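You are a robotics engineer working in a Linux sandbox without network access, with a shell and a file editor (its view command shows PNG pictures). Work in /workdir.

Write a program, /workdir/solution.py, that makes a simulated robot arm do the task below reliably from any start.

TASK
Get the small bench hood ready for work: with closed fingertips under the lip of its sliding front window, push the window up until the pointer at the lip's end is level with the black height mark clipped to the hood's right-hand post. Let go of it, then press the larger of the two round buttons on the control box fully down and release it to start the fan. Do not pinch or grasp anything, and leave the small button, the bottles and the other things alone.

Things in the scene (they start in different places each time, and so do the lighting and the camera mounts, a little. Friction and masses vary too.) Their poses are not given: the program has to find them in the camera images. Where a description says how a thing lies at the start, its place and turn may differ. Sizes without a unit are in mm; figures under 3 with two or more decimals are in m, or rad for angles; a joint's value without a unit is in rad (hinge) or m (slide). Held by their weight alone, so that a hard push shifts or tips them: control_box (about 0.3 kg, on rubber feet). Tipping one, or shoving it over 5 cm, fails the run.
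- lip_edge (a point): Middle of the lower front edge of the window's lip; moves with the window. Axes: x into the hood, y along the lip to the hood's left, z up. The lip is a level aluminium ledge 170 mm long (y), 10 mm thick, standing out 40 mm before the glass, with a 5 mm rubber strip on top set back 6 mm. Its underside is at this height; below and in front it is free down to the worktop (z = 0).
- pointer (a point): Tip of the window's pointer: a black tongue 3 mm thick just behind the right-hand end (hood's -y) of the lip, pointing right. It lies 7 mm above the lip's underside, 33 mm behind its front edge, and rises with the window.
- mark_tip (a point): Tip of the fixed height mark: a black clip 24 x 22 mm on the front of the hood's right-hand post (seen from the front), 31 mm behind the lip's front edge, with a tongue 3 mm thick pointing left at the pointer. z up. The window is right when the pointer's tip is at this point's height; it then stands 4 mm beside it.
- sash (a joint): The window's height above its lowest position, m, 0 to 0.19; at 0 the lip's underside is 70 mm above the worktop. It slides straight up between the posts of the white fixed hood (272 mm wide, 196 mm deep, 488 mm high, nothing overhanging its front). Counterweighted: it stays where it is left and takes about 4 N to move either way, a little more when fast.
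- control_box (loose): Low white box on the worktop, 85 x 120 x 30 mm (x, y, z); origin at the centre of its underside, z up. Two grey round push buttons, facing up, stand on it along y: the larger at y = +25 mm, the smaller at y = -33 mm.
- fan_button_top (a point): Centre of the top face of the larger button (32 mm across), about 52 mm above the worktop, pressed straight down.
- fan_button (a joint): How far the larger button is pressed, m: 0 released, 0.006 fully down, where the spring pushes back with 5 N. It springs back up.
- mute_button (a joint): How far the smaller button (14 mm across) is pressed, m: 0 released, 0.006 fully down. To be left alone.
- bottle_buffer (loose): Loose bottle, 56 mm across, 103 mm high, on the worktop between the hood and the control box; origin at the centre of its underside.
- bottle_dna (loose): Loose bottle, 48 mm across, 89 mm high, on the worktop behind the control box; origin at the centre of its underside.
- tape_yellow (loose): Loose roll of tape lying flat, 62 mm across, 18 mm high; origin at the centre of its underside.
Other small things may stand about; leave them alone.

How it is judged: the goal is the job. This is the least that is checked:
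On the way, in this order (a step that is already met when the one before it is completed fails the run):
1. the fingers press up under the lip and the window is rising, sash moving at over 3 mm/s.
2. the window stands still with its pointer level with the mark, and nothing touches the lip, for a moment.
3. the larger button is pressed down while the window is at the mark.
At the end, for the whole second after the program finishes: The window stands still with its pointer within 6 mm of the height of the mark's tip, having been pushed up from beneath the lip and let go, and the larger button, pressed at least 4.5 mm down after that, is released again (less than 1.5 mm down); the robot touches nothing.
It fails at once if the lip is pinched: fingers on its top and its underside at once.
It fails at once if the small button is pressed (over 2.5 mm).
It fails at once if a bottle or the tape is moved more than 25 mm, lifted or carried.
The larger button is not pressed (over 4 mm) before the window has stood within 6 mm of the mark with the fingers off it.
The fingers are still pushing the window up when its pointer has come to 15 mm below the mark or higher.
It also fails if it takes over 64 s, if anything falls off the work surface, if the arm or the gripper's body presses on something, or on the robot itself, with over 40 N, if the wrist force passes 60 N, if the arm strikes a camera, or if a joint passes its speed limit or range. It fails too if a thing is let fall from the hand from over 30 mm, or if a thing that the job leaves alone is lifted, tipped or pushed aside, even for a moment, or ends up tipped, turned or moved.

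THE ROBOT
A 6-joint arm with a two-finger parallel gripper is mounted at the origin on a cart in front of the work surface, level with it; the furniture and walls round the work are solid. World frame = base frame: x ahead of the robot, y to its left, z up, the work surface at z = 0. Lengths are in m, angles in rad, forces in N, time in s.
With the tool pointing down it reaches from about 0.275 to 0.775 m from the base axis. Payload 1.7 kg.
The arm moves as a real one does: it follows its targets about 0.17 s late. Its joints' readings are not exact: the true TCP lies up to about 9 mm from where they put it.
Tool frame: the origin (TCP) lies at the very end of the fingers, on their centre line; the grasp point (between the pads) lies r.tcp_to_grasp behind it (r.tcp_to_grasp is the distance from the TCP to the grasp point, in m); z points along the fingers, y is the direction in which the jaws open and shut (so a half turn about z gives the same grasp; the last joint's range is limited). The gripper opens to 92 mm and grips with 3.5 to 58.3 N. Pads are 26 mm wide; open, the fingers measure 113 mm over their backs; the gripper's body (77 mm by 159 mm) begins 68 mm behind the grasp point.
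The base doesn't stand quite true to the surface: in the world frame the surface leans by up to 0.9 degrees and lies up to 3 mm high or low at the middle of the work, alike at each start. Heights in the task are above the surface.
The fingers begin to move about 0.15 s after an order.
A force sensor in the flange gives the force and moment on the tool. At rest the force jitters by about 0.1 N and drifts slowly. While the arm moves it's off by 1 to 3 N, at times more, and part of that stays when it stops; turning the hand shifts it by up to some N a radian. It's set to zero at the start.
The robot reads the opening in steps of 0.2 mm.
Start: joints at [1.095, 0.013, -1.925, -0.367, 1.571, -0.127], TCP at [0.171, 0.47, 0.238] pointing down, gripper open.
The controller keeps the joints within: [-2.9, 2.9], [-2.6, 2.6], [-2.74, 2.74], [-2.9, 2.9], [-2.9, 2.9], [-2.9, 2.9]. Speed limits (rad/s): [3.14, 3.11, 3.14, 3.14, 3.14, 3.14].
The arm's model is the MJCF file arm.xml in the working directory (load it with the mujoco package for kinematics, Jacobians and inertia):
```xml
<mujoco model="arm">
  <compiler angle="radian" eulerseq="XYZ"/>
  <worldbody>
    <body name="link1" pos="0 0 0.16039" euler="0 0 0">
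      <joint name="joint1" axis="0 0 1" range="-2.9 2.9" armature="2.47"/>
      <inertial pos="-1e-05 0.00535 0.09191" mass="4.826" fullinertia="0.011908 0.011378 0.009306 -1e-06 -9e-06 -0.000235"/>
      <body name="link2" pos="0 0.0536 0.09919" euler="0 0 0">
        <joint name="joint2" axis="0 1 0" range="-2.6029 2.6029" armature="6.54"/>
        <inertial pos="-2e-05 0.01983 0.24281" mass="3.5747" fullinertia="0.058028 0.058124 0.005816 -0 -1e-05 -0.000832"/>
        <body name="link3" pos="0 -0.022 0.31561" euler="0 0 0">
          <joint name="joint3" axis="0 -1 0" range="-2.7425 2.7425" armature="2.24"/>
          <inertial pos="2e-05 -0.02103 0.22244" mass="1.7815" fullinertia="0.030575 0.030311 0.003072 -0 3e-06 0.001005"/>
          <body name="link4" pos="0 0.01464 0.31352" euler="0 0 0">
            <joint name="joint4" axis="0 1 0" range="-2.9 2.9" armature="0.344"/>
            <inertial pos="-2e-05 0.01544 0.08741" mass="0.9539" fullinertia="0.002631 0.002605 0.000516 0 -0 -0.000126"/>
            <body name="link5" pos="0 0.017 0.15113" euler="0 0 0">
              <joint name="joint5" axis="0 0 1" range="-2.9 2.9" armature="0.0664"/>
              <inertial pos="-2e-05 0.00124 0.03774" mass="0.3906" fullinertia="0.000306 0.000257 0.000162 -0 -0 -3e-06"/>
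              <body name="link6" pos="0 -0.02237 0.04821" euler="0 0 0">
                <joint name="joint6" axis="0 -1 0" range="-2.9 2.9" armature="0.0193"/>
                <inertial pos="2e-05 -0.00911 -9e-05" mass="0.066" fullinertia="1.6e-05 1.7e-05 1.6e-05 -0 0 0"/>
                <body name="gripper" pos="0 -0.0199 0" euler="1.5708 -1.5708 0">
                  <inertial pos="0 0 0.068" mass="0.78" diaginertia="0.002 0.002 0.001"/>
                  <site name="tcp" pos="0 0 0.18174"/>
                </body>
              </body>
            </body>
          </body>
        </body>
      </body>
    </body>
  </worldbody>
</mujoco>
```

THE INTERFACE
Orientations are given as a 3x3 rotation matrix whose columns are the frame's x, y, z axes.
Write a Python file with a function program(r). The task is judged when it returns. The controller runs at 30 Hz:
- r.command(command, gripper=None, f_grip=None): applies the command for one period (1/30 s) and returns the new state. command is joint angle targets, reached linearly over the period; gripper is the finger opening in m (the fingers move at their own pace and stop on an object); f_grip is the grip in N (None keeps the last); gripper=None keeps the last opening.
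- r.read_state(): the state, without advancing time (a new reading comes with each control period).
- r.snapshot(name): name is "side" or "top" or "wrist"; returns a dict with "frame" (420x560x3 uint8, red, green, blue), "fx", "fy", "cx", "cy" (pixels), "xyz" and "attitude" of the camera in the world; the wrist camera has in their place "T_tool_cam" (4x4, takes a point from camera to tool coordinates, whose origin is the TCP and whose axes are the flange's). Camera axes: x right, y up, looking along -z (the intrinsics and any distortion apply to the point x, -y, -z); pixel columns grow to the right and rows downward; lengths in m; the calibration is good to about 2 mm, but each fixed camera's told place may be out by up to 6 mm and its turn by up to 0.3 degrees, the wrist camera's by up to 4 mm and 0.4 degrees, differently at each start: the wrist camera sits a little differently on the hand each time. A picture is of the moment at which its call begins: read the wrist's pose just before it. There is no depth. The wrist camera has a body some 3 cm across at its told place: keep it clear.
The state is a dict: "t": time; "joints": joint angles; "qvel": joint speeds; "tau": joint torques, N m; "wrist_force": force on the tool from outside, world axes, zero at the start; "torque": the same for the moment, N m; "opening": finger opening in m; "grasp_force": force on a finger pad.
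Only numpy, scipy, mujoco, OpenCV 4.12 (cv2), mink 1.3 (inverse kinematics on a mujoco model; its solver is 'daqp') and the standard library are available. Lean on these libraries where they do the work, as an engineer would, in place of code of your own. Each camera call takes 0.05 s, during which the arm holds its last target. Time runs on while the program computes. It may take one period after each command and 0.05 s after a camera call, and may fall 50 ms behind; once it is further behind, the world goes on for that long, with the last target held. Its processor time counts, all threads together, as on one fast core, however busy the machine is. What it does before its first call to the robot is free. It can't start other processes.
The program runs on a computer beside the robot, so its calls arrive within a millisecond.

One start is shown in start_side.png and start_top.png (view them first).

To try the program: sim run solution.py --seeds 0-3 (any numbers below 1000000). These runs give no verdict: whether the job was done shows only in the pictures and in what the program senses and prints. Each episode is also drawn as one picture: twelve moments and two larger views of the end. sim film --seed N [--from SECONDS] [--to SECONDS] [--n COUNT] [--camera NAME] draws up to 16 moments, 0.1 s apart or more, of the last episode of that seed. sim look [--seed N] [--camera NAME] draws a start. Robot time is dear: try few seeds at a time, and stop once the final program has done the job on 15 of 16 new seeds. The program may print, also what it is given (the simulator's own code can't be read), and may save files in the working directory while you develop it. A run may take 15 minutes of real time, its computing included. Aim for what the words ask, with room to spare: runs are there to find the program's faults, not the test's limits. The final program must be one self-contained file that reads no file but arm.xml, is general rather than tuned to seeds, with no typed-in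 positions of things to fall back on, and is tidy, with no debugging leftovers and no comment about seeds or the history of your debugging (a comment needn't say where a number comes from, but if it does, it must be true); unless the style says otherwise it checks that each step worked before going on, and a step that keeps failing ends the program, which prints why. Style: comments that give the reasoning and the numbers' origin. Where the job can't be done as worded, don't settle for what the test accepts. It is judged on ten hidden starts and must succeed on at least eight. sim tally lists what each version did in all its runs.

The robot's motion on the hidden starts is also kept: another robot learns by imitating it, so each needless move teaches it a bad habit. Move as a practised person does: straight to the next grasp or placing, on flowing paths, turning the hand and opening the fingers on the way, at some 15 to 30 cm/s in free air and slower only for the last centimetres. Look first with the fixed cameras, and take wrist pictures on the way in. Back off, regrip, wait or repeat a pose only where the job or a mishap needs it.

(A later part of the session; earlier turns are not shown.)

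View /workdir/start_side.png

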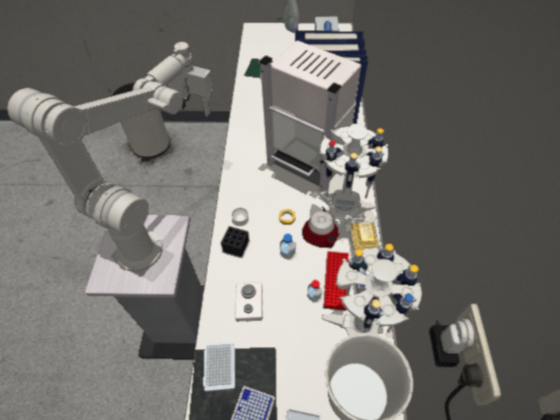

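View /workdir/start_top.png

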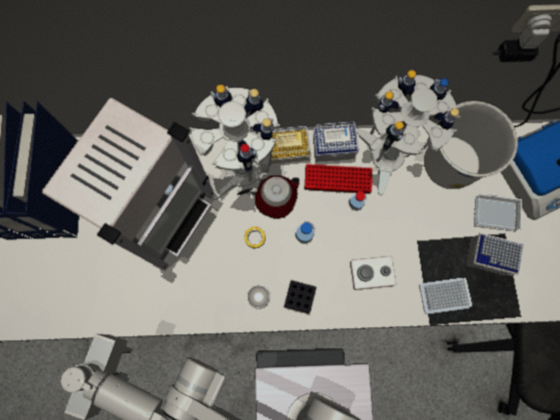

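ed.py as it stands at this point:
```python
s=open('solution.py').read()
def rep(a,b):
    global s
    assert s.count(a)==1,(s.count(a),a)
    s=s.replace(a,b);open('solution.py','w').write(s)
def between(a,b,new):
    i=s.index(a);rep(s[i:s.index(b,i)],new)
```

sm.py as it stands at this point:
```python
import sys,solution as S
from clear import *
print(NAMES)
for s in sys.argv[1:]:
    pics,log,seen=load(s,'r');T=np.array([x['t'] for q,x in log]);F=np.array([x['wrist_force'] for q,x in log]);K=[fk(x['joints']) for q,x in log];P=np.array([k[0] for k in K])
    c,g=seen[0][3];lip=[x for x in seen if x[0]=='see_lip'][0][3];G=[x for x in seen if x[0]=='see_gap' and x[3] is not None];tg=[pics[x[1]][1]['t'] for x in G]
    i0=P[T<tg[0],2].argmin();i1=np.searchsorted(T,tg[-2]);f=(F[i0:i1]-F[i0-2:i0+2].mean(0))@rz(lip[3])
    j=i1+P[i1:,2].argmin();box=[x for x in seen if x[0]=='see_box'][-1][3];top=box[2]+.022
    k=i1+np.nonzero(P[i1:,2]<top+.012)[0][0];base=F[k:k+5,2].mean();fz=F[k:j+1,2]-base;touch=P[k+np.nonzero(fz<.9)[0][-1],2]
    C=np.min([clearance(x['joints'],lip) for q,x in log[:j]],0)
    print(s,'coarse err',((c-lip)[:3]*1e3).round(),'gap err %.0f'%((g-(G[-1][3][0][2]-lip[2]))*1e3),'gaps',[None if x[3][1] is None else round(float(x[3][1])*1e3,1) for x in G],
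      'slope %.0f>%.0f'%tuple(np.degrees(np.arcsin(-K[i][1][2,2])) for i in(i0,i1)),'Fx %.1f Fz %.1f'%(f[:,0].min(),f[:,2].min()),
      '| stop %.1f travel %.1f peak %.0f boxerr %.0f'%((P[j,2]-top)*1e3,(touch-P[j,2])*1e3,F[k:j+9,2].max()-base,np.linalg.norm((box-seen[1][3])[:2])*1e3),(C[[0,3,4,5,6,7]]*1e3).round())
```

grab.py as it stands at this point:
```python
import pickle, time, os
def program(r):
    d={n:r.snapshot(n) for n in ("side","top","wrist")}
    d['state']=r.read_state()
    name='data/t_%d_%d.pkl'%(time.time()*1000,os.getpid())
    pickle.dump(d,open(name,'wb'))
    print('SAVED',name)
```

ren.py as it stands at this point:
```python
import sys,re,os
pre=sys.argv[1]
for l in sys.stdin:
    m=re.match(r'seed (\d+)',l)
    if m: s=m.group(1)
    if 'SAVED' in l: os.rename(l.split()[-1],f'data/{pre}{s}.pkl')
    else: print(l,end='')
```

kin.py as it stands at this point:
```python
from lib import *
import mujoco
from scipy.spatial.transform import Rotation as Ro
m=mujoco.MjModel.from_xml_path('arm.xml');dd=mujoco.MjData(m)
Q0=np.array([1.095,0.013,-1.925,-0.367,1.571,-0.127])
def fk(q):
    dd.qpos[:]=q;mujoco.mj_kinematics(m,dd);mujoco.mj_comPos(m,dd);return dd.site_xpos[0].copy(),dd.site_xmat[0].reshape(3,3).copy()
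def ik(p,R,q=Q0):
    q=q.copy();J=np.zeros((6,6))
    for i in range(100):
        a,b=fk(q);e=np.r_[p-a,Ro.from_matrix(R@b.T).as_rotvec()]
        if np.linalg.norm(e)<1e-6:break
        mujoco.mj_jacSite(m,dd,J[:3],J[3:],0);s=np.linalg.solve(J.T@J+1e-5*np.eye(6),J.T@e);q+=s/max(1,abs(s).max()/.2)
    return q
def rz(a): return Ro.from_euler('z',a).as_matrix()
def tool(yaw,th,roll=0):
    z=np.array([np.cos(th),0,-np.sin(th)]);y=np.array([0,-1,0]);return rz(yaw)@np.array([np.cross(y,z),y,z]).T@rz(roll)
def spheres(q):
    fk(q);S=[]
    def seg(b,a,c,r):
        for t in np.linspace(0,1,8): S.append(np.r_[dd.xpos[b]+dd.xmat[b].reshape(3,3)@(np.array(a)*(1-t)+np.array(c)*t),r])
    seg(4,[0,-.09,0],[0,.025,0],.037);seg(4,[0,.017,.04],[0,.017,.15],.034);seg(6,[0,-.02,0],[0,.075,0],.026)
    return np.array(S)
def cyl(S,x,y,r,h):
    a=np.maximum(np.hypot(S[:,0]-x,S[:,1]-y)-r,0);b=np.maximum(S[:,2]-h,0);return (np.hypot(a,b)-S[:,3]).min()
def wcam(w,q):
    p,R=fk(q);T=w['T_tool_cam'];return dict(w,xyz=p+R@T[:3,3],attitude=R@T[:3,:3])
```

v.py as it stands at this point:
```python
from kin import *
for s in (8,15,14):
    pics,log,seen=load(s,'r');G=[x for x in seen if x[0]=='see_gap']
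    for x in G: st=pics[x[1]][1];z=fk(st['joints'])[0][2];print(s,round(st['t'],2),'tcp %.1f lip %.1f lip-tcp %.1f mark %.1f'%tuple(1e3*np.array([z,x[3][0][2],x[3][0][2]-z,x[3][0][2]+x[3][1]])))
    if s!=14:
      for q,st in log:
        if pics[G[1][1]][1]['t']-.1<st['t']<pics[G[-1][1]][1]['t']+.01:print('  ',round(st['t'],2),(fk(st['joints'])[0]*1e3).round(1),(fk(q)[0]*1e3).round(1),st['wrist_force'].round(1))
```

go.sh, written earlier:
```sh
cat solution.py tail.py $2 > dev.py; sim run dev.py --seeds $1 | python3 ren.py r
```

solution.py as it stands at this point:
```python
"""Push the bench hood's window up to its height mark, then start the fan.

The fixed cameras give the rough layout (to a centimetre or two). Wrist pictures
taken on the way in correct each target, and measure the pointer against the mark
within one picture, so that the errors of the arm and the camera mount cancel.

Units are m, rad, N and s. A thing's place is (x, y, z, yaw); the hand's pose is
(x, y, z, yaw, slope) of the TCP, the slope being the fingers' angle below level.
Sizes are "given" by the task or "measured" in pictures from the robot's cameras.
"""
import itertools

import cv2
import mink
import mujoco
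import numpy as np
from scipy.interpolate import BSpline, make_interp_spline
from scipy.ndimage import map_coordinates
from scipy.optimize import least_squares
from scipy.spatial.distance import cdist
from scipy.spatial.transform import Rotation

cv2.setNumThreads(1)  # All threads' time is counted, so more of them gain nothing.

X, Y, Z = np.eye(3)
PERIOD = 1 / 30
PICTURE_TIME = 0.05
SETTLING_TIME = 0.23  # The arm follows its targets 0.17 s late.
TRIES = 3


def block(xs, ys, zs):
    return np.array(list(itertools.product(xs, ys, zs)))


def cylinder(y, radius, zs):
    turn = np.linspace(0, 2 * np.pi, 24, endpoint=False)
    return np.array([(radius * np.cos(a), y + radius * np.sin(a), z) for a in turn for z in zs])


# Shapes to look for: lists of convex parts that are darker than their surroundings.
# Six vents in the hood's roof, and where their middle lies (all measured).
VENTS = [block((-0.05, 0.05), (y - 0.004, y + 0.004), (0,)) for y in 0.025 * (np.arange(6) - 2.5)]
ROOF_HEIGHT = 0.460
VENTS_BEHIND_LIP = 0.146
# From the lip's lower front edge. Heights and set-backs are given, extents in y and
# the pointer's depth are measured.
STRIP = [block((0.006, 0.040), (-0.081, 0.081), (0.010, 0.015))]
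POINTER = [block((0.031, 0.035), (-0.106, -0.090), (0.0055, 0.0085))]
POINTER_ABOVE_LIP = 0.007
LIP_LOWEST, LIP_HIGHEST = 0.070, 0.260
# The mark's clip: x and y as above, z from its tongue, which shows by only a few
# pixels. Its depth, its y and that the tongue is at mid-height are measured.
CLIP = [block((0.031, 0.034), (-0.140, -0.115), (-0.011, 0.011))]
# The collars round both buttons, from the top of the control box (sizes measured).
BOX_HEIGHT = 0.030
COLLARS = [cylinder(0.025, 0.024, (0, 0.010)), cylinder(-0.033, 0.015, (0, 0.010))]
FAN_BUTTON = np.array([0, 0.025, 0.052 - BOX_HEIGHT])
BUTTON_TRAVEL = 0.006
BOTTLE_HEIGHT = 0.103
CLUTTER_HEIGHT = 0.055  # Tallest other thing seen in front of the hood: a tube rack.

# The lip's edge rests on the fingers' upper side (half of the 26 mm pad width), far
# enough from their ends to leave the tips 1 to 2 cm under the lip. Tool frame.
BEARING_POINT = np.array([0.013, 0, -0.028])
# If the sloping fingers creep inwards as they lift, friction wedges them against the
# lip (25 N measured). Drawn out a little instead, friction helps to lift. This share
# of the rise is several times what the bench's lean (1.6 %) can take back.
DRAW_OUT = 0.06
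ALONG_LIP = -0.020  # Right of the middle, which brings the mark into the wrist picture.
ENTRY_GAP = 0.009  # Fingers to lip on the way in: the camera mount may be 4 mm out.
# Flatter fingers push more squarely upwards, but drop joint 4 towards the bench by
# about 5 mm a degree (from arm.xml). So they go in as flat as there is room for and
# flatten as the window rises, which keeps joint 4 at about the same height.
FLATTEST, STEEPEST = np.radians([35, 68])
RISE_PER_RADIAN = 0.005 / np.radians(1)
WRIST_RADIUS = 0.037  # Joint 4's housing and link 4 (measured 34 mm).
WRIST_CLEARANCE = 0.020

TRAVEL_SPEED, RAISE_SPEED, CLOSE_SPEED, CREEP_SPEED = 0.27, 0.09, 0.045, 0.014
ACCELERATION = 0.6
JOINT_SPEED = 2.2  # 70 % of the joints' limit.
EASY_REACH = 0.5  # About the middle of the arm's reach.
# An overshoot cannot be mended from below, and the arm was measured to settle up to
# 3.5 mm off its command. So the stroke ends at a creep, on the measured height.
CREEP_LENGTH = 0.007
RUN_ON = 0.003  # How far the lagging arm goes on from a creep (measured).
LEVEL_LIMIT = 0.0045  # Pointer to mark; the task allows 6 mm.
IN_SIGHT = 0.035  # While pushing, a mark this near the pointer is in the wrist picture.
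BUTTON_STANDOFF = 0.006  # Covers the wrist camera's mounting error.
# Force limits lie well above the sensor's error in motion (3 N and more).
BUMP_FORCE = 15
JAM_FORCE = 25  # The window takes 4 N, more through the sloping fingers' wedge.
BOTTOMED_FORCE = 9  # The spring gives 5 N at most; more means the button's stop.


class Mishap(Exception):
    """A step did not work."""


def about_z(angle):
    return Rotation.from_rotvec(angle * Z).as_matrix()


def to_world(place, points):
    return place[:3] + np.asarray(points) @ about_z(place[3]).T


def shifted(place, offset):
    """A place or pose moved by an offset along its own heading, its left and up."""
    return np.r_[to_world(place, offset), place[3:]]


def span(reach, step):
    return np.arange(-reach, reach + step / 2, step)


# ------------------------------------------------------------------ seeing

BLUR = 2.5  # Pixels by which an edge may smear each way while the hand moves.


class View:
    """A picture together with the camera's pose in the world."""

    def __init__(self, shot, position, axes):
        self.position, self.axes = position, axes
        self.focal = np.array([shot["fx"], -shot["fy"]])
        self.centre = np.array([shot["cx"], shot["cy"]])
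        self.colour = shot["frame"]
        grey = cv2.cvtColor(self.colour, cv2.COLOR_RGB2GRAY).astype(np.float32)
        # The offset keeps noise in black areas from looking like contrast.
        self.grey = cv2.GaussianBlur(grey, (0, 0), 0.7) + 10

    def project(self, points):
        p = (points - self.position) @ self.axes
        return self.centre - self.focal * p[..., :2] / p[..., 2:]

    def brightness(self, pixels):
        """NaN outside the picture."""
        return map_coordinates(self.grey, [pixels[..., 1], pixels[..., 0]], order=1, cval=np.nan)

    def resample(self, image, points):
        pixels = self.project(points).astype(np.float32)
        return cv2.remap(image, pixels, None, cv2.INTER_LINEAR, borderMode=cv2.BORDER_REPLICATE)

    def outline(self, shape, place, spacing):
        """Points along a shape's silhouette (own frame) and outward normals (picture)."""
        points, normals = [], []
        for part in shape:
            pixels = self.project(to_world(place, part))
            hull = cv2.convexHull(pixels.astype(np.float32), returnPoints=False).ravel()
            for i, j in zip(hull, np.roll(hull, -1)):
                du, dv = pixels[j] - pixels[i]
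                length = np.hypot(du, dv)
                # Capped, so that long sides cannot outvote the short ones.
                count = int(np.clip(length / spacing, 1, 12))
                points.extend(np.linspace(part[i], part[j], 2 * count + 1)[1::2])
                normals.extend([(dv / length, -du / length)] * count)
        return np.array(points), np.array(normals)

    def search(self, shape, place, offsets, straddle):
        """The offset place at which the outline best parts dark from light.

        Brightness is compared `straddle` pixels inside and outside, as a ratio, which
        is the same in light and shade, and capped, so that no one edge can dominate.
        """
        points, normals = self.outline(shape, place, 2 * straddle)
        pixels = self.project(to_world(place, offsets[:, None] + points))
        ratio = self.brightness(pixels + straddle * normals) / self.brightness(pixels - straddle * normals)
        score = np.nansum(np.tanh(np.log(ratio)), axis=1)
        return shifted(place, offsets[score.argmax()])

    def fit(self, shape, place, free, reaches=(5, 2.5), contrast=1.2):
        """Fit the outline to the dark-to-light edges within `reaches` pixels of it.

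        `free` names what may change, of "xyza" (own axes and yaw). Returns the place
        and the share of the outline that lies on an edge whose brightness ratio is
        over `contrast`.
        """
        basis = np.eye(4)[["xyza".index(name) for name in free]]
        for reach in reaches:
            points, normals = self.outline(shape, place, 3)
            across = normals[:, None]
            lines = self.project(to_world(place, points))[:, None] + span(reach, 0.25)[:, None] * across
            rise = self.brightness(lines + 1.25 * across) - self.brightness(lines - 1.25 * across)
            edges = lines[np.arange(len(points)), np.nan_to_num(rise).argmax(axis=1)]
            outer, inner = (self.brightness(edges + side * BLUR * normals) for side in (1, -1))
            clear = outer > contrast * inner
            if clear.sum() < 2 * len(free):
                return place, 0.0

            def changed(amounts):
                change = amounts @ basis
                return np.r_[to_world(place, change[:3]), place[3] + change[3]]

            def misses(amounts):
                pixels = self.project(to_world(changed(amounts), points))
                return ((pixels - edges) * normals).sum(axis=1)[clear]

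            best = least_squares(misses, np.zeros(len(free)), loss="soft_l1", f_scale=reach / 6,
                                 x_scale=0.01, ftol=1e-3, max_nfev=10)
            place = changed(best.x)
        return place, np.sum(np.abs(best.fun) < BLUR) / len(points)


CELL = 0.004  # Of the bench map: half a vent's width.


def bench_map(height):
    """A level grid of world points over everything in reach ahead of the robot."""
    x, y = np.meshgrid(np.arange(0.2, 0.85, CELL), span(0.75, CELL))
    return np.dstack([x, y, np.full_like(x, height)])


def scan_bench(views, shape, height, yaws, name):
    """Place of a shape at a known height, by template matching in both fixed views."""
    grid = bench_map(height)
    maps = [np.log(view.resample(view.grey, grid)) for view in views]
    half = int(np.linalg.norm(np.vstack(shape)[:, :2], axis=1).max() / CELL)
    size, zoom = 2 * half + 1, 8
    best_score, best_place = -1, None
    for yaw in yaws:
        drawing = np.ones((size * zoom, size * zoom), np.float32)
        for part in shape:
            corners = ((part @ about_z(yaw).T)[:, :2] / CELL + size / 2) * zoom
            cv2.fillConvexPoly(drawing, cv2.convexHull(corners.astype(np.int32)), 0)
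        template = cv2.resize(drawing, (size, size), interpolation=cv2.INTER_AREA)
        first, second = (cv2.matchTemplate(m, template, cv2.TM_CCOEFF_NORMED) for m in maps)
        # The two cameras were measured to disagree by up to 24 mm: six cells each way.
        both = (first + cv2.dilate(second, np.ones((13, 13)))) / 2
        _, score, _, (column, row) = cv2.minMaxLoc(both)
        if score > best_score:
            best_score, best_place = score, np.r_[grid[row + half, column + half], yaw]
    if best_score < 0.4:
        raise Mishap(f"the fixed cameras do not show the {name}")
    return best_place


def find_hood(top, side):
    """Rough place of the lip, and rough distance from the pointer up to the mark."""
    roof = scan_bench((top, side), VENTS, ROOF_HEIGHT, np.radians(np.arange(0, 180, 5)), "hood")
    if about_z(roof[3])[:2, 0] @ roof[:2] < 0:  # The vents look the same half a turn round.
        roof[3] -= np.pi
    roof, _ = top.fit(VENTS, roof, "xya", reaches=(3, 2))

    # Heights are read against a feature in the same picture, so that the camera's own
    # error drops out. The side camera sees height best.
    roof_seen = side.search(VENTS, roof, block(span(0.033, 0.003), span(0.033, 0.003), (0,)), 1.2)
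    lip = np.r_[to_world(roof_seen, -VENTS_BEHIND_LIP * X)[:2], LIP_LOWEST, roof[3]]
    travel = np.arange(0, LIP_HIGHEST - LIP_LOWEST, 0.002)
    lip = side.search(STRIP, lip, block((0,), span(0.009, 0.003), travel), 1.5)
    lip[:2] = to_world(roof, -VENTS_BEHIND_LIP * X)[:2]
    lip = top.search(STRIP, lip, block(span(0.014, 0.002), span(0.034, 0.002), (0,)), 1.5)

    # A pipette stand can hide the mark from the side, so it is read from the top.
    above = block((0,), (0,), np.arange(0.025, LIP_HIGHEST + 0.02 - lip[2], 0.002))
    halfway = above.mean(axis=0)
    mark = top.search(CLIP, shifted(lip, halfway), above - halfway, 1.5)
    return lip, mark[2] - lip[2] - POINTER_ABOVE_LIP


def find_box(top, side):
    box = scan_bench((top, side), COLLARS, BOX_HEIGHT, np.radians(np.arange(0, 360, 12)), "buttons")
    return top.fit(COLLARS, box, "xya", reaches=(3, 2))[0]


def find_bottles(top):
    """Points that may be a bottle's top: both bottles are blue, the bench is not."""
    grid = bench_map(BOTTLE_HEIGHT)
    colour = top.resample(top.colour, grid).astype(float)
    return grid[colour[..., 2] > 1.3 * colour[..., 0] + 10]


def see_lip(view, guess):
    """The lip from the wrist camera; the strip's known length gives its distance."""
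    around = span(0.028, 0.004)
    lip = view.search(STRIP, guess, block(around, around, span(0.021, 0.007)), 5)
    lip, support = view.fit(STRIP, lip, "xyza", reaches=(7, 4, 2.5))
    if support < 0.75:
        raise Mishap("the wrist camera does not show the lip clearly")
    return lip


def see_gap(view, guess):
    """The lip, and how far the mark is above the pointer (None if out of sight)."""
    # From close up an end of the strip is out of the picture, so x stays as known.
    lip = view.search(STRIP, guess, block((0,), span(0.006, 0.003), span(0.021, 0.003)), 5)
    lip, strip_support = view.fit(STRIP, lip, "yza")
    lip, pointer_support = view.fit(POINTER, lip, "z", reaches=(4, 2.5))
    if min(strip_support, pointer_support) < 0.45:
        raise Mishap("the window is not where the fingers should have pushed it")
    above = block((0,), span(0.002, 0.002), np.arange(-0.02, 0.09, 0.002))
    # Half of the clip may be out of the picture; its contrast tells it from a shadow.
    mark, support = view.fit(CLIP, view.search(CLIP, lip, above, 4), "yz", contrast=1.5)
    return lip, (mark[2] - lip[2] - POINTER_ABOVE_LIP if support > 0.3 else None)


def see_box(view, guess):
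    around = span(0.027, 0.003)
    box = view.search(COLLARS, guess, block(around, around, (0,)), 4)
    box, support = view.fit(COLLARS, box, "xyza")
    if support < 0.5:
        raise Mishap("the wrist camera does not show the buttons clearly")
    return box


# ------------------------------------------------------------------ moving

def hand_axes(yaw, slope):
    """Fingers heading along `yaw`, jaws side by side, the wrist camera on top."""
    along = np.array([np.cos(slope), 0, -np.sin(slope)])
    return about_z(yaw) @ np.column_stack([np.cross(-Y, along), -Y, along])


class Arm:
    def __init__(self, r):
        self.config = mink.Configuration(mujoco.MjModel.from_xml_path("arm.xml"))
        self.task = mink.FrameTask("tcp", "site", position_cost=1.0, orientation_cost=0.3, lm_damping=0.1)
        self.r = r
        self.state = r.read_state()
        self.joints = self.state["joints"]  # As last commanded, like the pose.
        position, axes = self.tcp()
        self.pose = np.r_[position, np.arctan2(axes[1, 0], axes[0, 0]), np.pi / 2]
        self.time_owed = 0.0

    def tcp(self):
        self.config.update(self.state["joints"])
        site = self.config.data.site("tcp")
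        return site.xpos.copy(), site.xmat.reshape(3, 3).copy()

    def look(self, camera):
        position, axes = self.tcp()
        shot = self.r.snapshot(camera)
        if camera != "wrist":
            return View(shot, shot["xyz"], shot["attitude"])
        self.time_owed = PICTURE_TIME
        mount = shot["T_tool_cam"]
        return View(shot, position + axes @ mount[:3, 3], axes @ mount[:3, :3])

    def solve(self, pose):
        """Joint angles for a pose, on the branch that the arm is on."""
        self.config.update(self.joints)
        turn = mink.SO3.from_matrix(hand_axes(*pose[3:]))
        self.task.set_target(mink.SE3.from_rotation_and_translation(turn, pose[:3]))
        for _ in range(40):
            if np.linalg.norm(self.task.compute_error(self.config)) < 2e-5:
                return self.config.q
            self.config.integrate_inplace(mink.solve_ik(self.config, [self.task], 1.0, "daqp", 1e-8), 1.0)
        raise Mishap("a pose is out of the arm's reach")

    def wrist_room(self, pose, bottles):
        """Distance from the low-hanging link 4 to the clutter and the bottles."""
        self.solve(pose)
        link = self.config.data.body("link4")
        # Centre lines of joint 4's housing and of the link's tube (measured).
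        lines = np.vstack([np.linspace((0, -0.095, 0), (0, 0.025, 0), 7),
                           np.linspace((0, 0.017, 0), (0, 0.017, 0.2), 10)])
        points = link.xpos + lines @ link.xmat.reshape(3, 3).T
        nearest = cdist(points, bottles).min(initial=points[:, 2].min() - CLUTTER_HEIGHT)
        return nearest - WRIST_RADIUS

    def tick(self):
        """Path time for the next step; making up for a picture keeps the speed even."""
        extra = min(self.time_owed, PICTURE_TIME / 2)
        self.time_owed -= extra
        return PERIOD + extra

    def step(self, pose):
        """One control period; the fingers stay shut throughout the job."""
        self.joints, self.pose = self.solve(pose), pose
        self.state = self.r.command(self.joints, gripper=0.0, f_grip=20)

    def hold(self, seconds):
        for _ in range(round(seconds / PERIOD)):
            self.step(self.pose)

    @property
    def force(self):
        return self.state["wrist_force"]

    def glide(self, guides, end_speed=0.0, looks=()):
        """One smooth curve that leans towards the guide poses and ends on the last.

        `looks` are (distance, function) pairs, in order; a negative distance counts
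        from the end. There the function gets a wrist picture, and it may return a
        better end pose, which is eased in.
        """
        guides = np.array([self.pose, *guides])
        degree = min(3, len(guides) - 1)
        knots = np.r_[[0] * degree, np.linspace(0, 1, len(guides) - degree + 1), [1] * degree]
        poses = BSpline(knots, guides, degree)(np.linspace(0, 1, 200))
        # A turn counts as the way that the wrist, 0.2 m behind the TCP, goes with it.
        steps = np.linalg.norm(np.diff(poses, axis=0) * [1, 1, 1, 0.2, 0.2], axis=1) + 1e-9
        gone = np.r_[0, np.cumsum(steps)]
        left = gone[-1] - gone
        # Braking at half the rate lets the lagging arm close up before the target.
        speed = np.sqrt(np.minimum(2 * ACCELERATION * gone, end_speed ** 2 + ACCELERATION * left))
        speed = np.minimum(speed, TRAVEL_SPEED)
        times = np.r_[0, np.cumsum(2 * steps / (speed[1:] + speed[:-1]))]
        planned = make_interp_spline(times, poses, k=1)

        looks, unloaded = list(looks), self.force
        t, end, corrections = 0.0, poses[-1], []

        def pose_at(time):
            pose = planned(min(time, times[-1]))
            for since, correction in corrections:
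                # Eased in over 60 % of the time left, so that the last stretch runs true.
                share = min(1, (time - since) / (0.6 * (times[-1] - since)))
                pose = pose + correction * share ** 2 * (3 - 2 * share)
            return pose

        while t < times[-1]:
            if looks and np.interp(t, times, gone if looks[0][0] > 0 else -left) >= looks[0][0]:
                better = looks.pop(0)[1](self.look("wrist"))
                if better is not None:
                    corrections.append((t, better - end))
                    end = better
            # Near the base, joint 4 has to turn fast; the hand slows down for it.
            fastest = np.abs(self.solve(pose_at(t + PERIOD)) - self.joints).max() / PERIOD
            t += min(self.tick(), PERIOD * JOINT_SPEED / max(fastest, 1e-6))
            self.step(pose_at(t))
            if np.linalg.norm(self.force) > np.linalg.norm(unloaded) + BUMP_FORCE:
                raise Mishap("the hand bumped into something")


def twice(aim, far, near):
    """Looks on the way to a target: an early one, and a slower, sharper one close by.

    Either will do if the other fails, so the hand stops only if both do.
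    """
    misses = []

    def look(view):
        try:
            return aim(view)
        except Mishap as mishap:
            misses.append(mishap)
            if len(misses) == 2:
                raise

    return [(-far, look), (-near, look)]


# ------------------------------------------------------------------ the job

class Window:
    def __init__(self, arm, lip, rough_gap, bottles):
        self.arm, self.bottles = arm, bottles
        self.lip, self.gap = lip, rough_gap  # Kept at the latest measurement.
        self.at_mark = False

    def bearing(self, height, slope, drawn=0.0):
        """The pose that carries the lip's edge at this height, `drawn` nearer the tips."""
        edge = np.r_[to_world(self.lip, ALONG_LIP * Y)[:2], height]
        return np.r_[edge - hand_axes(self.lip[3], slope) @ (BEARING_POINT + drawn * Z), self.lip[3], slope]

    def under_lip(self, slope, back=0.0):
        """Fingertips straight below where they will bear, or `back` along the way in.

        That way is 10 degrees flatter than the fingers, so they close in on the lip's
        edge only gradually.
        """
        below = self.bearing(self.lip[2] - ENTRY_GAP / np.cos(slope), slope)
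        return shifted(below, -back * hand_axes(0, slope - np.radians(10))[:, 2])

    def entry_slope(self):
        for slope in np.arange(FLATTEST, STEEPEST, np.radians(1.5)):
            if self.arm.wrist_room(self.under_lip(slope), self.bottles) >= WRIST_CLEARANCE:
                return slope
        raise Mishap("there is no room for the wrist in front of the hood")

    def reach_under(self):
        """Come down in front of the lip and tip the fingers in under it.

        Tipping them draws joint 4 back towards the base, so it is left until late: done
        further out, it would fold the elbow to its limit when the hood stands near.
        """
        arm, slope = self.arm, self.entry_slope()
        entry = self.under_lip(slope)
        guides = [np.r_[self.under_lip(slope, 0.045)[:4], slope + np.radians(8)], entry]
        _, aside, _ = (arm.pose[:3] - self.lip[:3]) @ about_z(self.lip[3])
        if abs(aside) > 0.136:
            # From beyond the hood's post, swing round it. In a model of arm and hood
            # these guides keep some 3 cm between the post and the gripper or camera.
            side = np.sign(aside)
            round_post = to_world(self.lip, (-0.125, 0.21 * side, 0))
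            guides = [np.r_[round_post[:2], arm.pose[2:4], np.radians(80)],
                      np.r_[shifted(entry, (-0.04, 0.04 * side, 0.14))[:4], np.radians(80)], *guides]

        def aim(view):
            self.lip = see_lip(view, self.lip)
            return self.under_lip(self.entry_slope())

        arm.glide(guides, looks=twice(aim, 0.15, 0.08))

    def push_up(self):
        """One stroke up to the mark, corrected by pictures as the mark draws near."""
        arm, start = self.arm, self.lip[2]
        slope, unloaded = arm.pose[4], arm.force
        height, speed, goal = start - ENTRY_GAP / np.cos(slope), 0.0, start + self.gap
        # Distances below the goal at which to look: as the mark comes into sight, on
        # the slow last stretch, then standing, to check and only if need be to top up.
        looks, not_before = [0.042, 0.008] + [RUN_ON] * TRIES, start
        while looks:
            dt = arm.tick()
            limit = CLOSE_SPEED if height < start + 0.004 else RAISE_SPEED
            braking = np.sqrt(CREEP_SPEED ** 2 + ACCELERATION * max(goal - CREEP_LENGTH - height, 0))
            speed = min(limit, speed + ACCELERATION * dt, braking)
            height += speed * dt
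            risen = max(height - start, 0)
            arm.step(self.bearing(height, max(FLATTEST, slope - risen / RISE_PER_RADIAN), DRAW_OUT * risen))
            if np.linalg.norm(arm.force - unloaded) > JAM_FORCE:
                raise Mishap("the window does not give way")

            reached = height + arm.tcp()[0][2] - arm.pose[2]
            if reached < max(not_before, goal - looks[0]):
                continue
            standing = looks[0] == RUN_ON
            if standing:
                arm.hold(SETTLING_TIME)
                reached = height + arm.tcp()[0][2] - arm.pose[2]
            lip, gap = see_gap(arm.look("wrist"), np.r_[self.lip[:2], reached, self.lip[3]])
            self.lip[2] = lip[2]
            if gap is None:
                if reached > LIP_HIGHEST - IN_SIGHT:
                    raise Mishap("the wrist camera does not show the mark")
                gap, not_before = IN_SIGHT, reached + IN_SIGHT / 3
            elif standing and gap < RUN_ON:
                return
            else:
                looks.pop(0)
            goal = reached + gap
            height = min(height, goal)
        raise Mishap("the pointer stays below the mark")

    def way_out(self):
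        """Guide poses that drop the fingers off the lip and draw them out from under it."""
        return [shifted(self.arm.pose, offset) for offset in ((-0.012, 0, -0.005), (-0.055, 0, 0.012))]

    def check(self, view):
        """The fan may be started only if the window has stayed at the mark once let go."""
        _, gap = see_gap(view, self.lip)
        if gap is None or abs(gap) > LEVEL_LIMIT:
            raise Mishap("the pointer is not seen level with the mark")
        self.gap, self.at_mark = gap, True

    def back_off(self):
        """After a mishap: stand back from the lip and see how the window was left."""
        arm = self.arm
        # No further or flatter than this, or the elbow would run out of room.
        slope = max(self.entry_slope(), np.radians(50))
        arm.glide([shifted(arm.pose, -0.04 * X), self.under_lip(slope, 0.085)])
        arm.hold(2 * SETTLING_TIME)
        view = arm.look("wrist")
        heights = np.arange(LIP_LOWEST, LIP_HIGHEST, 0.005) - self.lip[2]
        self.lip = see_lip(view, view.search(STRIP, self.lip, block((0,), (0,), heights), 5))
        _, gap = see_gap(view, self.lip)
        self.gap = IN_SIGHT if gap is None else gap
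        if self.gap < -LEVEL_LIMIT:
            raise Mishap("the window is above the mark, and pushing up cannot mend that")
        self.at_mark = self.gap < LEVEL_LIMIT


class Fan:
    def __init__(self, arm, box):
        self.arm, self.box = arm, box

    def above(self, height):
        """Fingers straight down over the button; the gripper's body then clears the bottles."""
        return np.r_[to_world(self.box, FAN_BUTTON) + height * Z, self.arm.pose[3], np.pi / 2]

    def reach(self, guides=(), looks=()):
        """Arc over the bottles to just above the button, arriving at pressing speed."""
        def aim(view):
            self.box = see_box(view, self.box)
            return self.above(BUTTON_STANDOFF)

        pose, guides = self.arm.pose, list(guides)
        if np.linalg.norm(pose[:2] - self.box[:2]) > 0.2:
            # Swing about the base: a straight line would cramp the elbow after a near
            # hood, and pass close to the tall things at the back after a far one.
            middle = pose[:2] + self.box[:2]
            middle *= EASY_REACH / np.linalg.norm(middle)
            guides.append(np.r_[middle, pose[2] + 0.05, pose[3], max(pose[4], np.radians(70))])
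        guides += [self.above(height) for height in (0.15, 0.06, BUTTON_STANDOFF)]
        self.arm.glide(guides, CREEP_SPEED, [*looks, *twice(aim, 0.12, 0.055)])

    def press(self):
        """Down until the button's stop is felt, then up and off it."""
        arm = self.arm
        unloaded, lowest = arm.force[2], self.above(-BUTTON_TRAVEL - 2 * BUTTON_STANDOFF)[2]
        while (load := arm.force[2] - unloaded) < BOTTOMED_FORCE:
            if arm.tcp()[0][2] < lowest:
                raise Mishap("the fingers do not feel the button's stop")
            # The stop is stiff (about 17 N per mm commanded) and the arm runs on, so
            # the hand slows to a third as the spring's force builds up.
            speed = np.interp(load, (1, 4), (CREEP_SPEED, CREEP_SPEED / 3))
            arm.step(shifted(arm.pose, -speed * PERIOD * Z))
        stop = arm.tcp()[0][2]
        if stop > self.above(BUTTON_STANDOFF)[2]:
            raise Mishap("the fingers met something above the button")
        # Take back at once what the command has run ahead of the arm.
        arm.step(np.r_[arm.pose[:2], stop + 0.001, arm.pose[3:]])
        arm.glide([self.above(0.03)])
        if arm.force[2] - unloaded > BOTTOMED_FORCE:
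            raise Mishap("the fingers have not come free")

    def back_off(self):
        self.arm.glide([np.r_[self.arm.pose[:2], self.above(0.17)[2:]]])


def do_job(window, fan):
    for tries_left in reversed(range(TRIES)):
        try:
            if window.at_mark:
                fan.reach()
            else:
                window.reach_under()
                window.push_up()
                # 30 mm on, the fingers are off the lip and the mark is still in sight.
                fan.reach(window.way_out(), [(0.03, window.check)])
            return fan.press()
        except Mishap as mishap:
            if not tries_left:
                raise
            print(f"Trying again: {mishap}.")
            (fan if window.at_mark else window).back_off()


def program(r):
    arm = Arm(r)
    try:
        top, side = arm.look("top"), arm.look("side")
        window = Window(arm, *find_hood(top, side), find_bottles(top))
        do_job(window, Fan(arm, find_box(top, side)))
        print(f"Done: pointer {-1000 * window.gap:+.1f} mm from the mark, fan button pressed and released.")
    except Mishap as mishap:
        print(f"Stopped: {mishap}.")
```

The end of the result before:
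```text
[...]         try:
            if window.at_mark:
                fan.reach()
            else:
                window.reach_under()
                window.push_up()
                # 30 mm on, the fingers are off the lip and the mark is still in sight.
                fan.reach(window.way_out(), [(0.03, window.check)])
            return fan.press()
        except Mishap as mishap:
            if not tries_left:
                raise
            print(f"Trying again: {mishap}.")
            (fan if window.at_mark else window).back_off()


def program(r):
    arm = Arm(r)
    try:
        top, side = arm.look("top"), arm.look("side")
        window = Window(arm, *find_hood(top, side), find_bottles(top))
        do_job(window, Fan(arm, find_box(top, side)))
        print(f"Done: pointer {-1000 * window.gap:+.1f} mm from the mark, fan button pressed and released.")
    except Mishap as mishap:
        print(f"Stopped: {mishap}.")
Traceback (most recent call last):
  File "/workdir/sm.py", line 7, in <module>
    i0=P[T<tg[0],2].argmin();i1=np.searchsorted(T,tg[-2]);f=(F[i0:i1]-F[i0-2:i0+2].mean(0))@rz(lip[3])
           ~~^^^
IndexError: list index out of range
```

```bash
cd /workdir; python3 - <<'E'
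from ed import *
rep('''        self.lip = see_lip(view, view.search(STRIP, self.lip, block((0,), (0,), heights), 5))
''','''        anywhere = block(span(0.036, 0.004), span(0.008, 0.004), heights)
        self.lip = see_lip(view, view.search(STRIP, self.lip, anywhere, 5))
''')
rep('''        looks, not_before = [0.042, 0.008] + [RUN_ON] * TRIES, start
''','''        looks = [0.042, 0.008] + [RUN_ON] * TRIES
        not_before, mark_seen = start, False
''')
rep('''                if reached > LIP_HIGHEST - IN_SIGHT:
                    raise Mishap("the wrist camera does not show the mark")
''','''                if mark_seen or reached > LIP_HIGHEST - IN_SIGHT:
                    raise Mishap("the wrist camera does not show the mark")
                # Not in sight yet, so at least that far off: go on and look again soon.
''')
rep("                looks.pop(0)\n","                looks, mark_seen = looks[1:], True\n")
between("    def entry_slope","    def reach_under",'''    def entry_slope(self):
        """The flattest slope that leaves the wrist its clearance; at a pinch, half of it."""
        for slope in np.linspace(FLATTEST, STEEPEST, 24):
            room = self.arm.wrist_room(self.under_lip(slope), self.bottles)
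            if room >= WRIST_CLEARANCE:
                return slope
        if room < WRIST_CLEARANCE / 2:
            raise Mishap("there is no room for the wrist in front of the hood")
        return STEEPEST

''')
rep("np.radians([35, 68])\n","np.radians([35, 70])  # Any steeper, and the camera nears the glass.\n")
rep("        if arm.force[2] - unloaded > BOTTOMED_FORCE:\n","        if arm.tcp()[0][2] < stop + 2 * BUTTON_TRAVEL or arm.force[2] - unloaded > BOTTOMED_FORCE:\n")
rep("lip, rough_gap  # Kept at the latest measurement.","lip, rough_gap  # The gap runs from the pointer up to the mark.")
rep("TRAVEL_SPEED, RAISE_SPEED,","# In free air, lifting the window, meeting the lip, and for the last millimetres.\nTRAVEL_SPEED, RAISE_SPEED,")
rep("(about 17 N per mm commanded)","(measured: about 17 N per mm)")
rep('''Sizes are "given" by the task or "measured" in pictures from the robot's cameras.''','''Numbers are "given" by the task or "measured" with the robot's cameras and sensors.''')
E
export OPENBLAS_NUM_THREADS=1; bash go.sh 15 fault.py; python3 sm.py 15
```

```text
seed 15: ran (17.72 s, 0.11 s of it while the program computed)
  peaks (forces smoothed over 0.04 s; joint_speed as a share of its limit): {'wrist_N': 15.05, 'joint_speed': 0.5}
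  printed:
    0.05 find_hood [[0.4337, 0.2815, 0.07, 0.9328], 0.148]
    0.05 find_box [0.4299, -0.1998, 0.03, 0.2828]
    1.77 see_lip [0.4242, 0.2574, 0.0675, 0.9281]
    2.06 see_lip [0.4225, 0.2575, 0.0687, 0.9319]
    Trying again: the window is not where the fingers should have pushed it.
    6.29 see_lip [0.4379, 0.283, 0.0741, 0.9419]
    6.29 see_gap [[0.4379, 0.283, 0.0745, 0.9414], None]
    6.34 see_lip [0.4379, 0.283, 0.0741, 0.9416]
    6.66 see_lip [0.4386, 0.284, 0.0737, 0.9413]
    7.97 see_gap [[0.4396, 0.2833, 0.0742, 0.9334], None]
    8.19 see_gap [[0.4396, 0.2833, 0.0881, 0.9328], None]
    8.38 see_gap [[0.4395, 0.2834, 0.1016, 0.9327], None]
    8.56 see_gap [[0.4394, 0.2835, 0.1147, 0.9295], None]
    8.74 see_gap [[0.4391, 0.2836, 0.1279, 0.9288], None]
    8.93 see_gap [[0.4389, 0.2838, 0.1406, 0.9304], None]
    9.11 see_gap [[0.4389, 0.2838, 0.153, 0.9329], 0.0667]
    9.79 see_gap [[0.4384, 0.2842, 0.211, 0.9333], 0.005]
    10.11 see_gap [[0.4383, 0.2842, 0.2138, 0.9335], 0.0013]
    Trying again: injected.
    11.81 see_lip [0.4351, 0.2821, 0.2171, 0.9431]
    11.81 see_gap [[0.4351, 0.2821, 0.2173, 0.9428], 0.0006]
    13.66 see_box [0.4316, -0.2075, 0.0336, 0.2802]
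    13.94 see_box [0.4322, -0.2064, 0.0321, 0.281]
    Done: pointer -0.6 mm from the mark, fan button pressed and released.
seed 15 drawn, picture: /workdir/pics/film_33_15.png
1 run
post glass body-lip carousel vortex armz fingerz base
15 coarse err [ 9. 24.  3.] gap err -2 gaps [None, None, None, None, None, None, None, 66.7, 5.0, 1.3, 0.6] slope 57>35 Fx -6.9 Fz -7.7 | stop -6.3 travel 6.4 peak 14 boxerr 7 [ 14. 123. 118.  69.  17.  31.]
```

```bash
cd /workdir; sim run solution.py --seeds 100-103
```

```text
seed 100: ran (11.02 s, 0.12 s of it while the program computed)
  peaks (forces smoothed over 0.04 s; joint_speed as a share of its limit): {'wrist_N': 16.54, 'joint_speed': 0.6}
  printed:
    Done: pointer +0.9 mm from the mark, fan button pressed and released.
seed 101: ran (11.37 s, 0.11 s of it while the program computed)
  peaks (forces smoothed over 0.04 s; joint_speed as a share of its limit): {'wrist_N': 15.26, 'joint_speed': 0.54}
  printed:
    Done: pointer +0.2 mm from the mark, fan button pressed and released.
seed 102: ran (11.39 s, 0.12 s of it while the program computed)
  peaks (forces smoothed over 0.04 s; joint_speed as a share of its limit): {'wrist_N': 15.03, 'joint_speed': 0.49}
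  printed:
    Done: pointer +0.3 mm from the mark, fan button pressed and released.
seed 103: ran (11.35 s, 0.12 s of it while the program computed)
  peaks (forces smoothed over 0.04 s; joint_speed as a share of its limit): {'wrist_N': 12.43, 'joint_speed': 0.51}
  printed:
    Done: pointer +0.1 mm from the mark, fan button pressed and released.
seed 100 drawn, picture: /workdir/pics/film_37_100.png
seed 101 drawn, picture: /workdir/pics/film_37_101.png
seed 102 drawn, picture: /workdir/pics/film_37_102.png
seed 103 drawn, picture: /workdir/pics/film_37_103.png
4 run
```

View /workdir/pics/film_37_102.png

```bash
cd /workdir; sim tally
```

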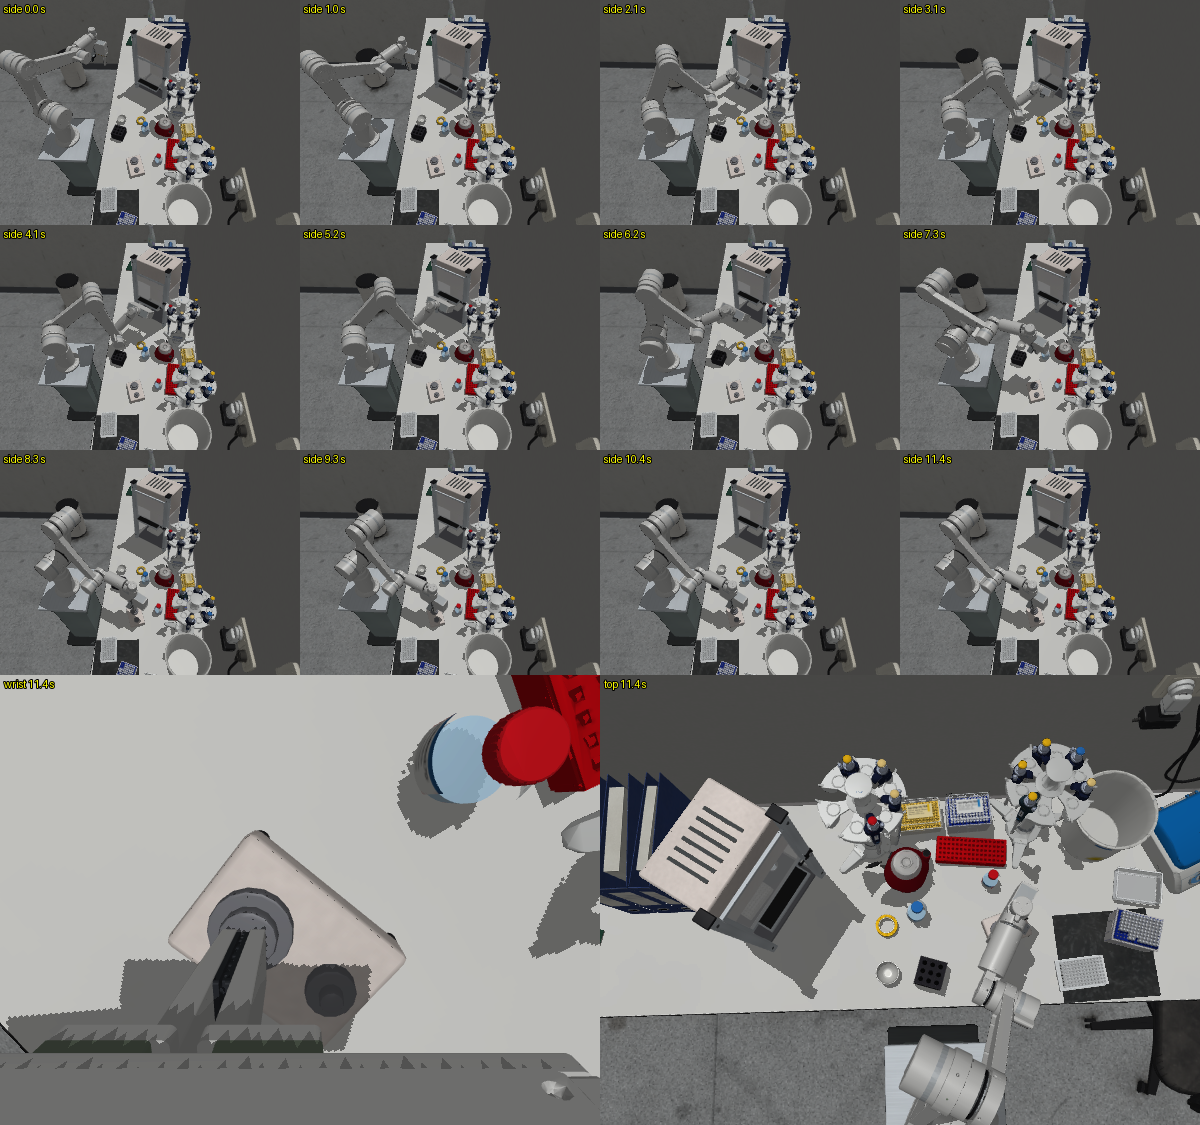

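```text
version 1, grab.py: 4 runs, on seeds 0-3; peak wrist force 0 N, highest fall 0 mm, largest shift of a thing to be left alone 0 mm
version 2, grab.py: 12 runs, on seeds 4-15; peak wrist force 0 N, highest fall 0 mm, largest shift of a thing to be left alone 0 mm
version 3, survey.py: 1 runs, on seeds 0; peak wrist force 1 N, highest fall 0 mm, largest shift of a thing to be left alone 0 mm
version 4, dev.py: 1 runs, on seeds 0; peak wrist force 25 N, highest fall 0 mm, largest shift of a thing to be left alone 0 mm
version 5, dev.py: 1 runs, on seeds 0; peak wrist force 12 N, highest fall 0 mm, largest shift of a thing to be left alone 0 mm
version 6, dev.py: 4 runs, on seeds 7,9-11; peak wrist force 20 N, highest fall 0 mm, largest shift of a thing to be left alone 0 mm
version 7, dev.py: 4 runs, on seeds 8,11,14-15; peak wrist force 16 N, highest fall 0 mm, largest shift of a thing to be left alone 0 mm
version 8, dev.py: 4 runs, on seeds 2-3,8,15; peak wrist force 16 N, highest fall 0 mm, largest shift of a thing to be left alone 0 mm
version 9, dev.py: 1 runs, on seeds 15; peak wrist force 1 N, highest fall 0 mm, largest shift of a thing to be left alone 0 mm
version 10, dev.py: 1 runs, on seeds 15; peak wrist force 15 N, highest fall 0 mm, largest shift of a thing to be left alone 0 mm
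version 11, solution.py as it stands: 4 runs, on seeds 100-103; peak wrist force 16 N, highest fall 0 mm, largest shift of a thing to be left alone 0 mm
```

```bash
cd /workdir; for s in 104-107 108-111 112-115; do sim run solution.py --seeds $s > out.txt; grep -v -e printed: out.txt; grep -q -e Stopped -e Trying out.txt && break; done; sim tally | tail -1
```

```text
seed 104: ran (11.32 s, 0.12 s of it while the program computed)
  peaks (forces smoothed over 0.04 s; joint_speed as a share of its limit): {'wrist_N': 15.91, 'joint_speed': 0.57}
    Done: pointer +0.2 mm from the mark, fan button pressed and released.
seed 105: ran (11.22 s, 0.12 s of it while the program computed)
  peaks (forces smoothed over 0.04 s; joint_speed as a share of its limit): {'wrist_N': 15.43, 'joint_speed': 0.61}
    Done: pointer +0.4 mm from the mark, fan button pressed and released.
seed 106: ran (11.31 s, 0.11 s of it while the program computed)
  peaks (forces smoothed over 0.04 s; joint_speed as a share of its limit): {'wrist_N': 15.71, 'joint_speed': 0.5}
    Done: pointer -1.7 mm from the mark, fan button pressed and released.
seed 107: ran (11.62 s, 0.12 s of it while the program computed)
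  peaks (forces smoothed over 0.04 s; joint_speed as a share of its limit): {'wrist_N': 14.14, 'joint_speed': 0.48}
    Done: pointer -0.8 mm from the mark, fan button pressed and released.
seed 104 drawn, picture: /workdir/pics/film_41_104.png
seed 105 drawn, picture: /workdir/pics/film_41_105.png
seed 106 drawn, picture: /workdir/pics/film_41_106.png
seed 107 drawn, picture: /workdir/pics/film_41_107.png
4 run
seed 108: ran (11.71 s, 0.14 s of it while the program computed)
  peaks (forces smoothed over 0.04 s; joint_speed as a share of its limit): {'wrist_N': 11.61, 'joint_speed': 0.47}
    Done: pointer -0.7 mm from the mark, fan button pressed and released.
seed 109: ran (10.8 s, 0.13 s of it while the program computed)
  peaks (forces smoothed over 0.04 s; joint_speed as a share of its limit): {'wrist_N': 13.95, 'joint_speed': 0.69}
    Done: pointer +1.5 mm from the mark, fan button pressed and released.
seed 110: ran (11.15 s, 0.12 s of it while the program computed)
  peaks (forces smoothed over 0.04 s; joint_speed as a share of its limit): {'wrist_N': 13.49, 'joint_speed': 0.63}
    Done: pointer +0.5 mm from the mark, fan button pressed and released.
seed 111: ran (11.72 s, 0.12 s of it while the program computed)
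  peaks (forces smoothed over 0.04 s; joint_speed as a share of its limit): {'wrist_N': 12.46, 'joint_speed': 0.57}
    Done: pointer +0.4 mm from the mark, fan button pressed and released.
seed 108 drawn, picture: /workdir/pics/film_45_108.png
seed 109 drawn, picture: /workdir/pics/film_45_109.png
seed 110 drawn, picture: /workdir/pics/film_45_110.png
seed 111 drawn, picture: /workdir/pics/film_45_111.png
4 run
seed 112: ran (11.14 s, 0.11 s of it while the program computed)
  peaks (forces smoothed over 0.04 s; joint_speed as a share of its limit): {'wrist_N': 12.46, 'joint_speed': 0.58}
    Done: pointer -2.0 mm from the mark, fan button pressed and released.
seed 113: ran (2.8 s, 0.12 s of it while the program computed)
  peaks (forces smoothed over 0.04 s; joint_speed as a share of its limit): {'wrist_N': 60.56, 'joint_speed': 0.64}
    Trying again: the hand bumped into something.
    Stopped: the hand bumped into something.
seed 114: ran (11.35 s, 0.12 s of it while the program computed)
  peaks (forces smoothed over 0.04 s; joint_speed as a share of its limit): {'wrist_N': 14.3, 'joint_speed': 0.49}
    Done: pointer -0.2 mm from the mark, fan button pressed and released.
seed 115: ran (11.19 s, 0.12 s of it while the program computed)
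  peaks (forces smoothed over 0.04 s; joint_speed as a share of its limit): {'wrist_N': 12.94, 'joint_speed': 0.6}
    Done: pointer +0.2 mm from the mark, fan button pressed and released.
seed 112 drawn, picture: /workdir/pics/film_49_112.png
seed 113 drawn, picture: /workdir/pics/film_49_113.png
seed 114 drawn, picture: /workdir/pics/film_49_114.png
seed 115 drawn, picture: /workdir/pics/film_49_115.png
4 run
version 11, solution.py as it stands: 16 runs, on seeds 100-115; peak wrist force 61 N, highest fall 0 mm, largest shift of a thing to be left alone 0 mm
```

View /workdir/pics/film_49_113.png

```bash
cd /workdir; sim run grab.py --seeds 113 | python3 ren.py s >/dev/null; cat > v.py <<'E'
import solution as S
from kin import *
d=load(113);top,side=[S.View(d[n],d[n]['xyz'],d[n]['attitude']) for n in('top','side')]
print(S.scan_bench((top,side),S.VENTS,S.ROOF_HEIGHT,np.radians(np.arange(0,180,5)),'h'));l,g=S.find_hood(top,side);print(l,g,(fk(Q0)[0]-l[:3])@rz(l[3]))
E
python3 v.py
```

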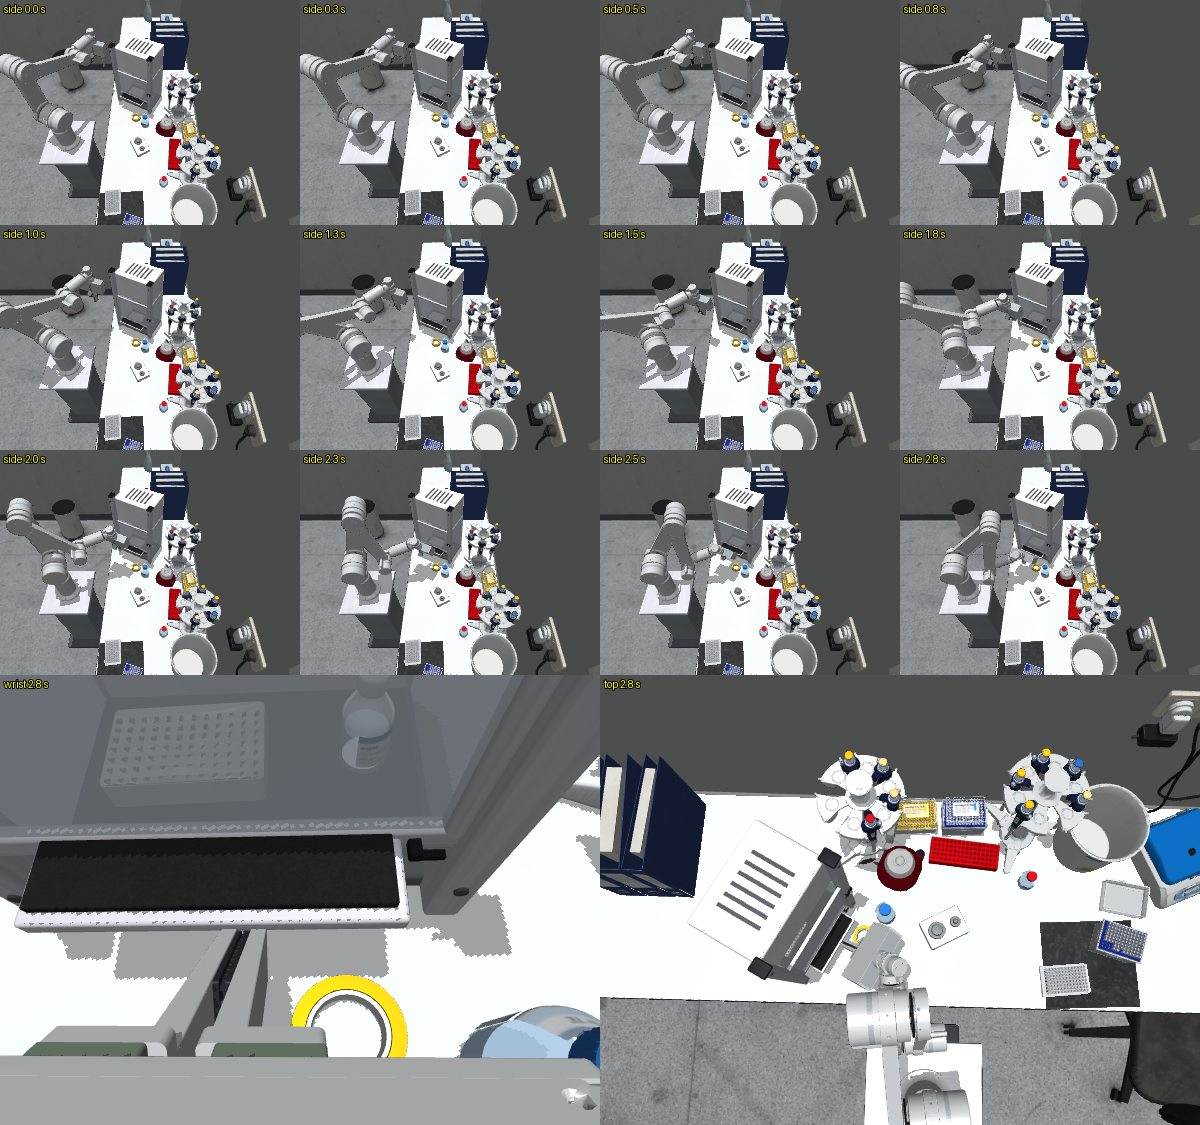

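```text
[0.472      0.37       0.46       1.04719755]
[0.405983   0.2440333  0.1        1.06934915] 0.08800000000000005 [0.08508606 0.31468326 0.13855689]
```

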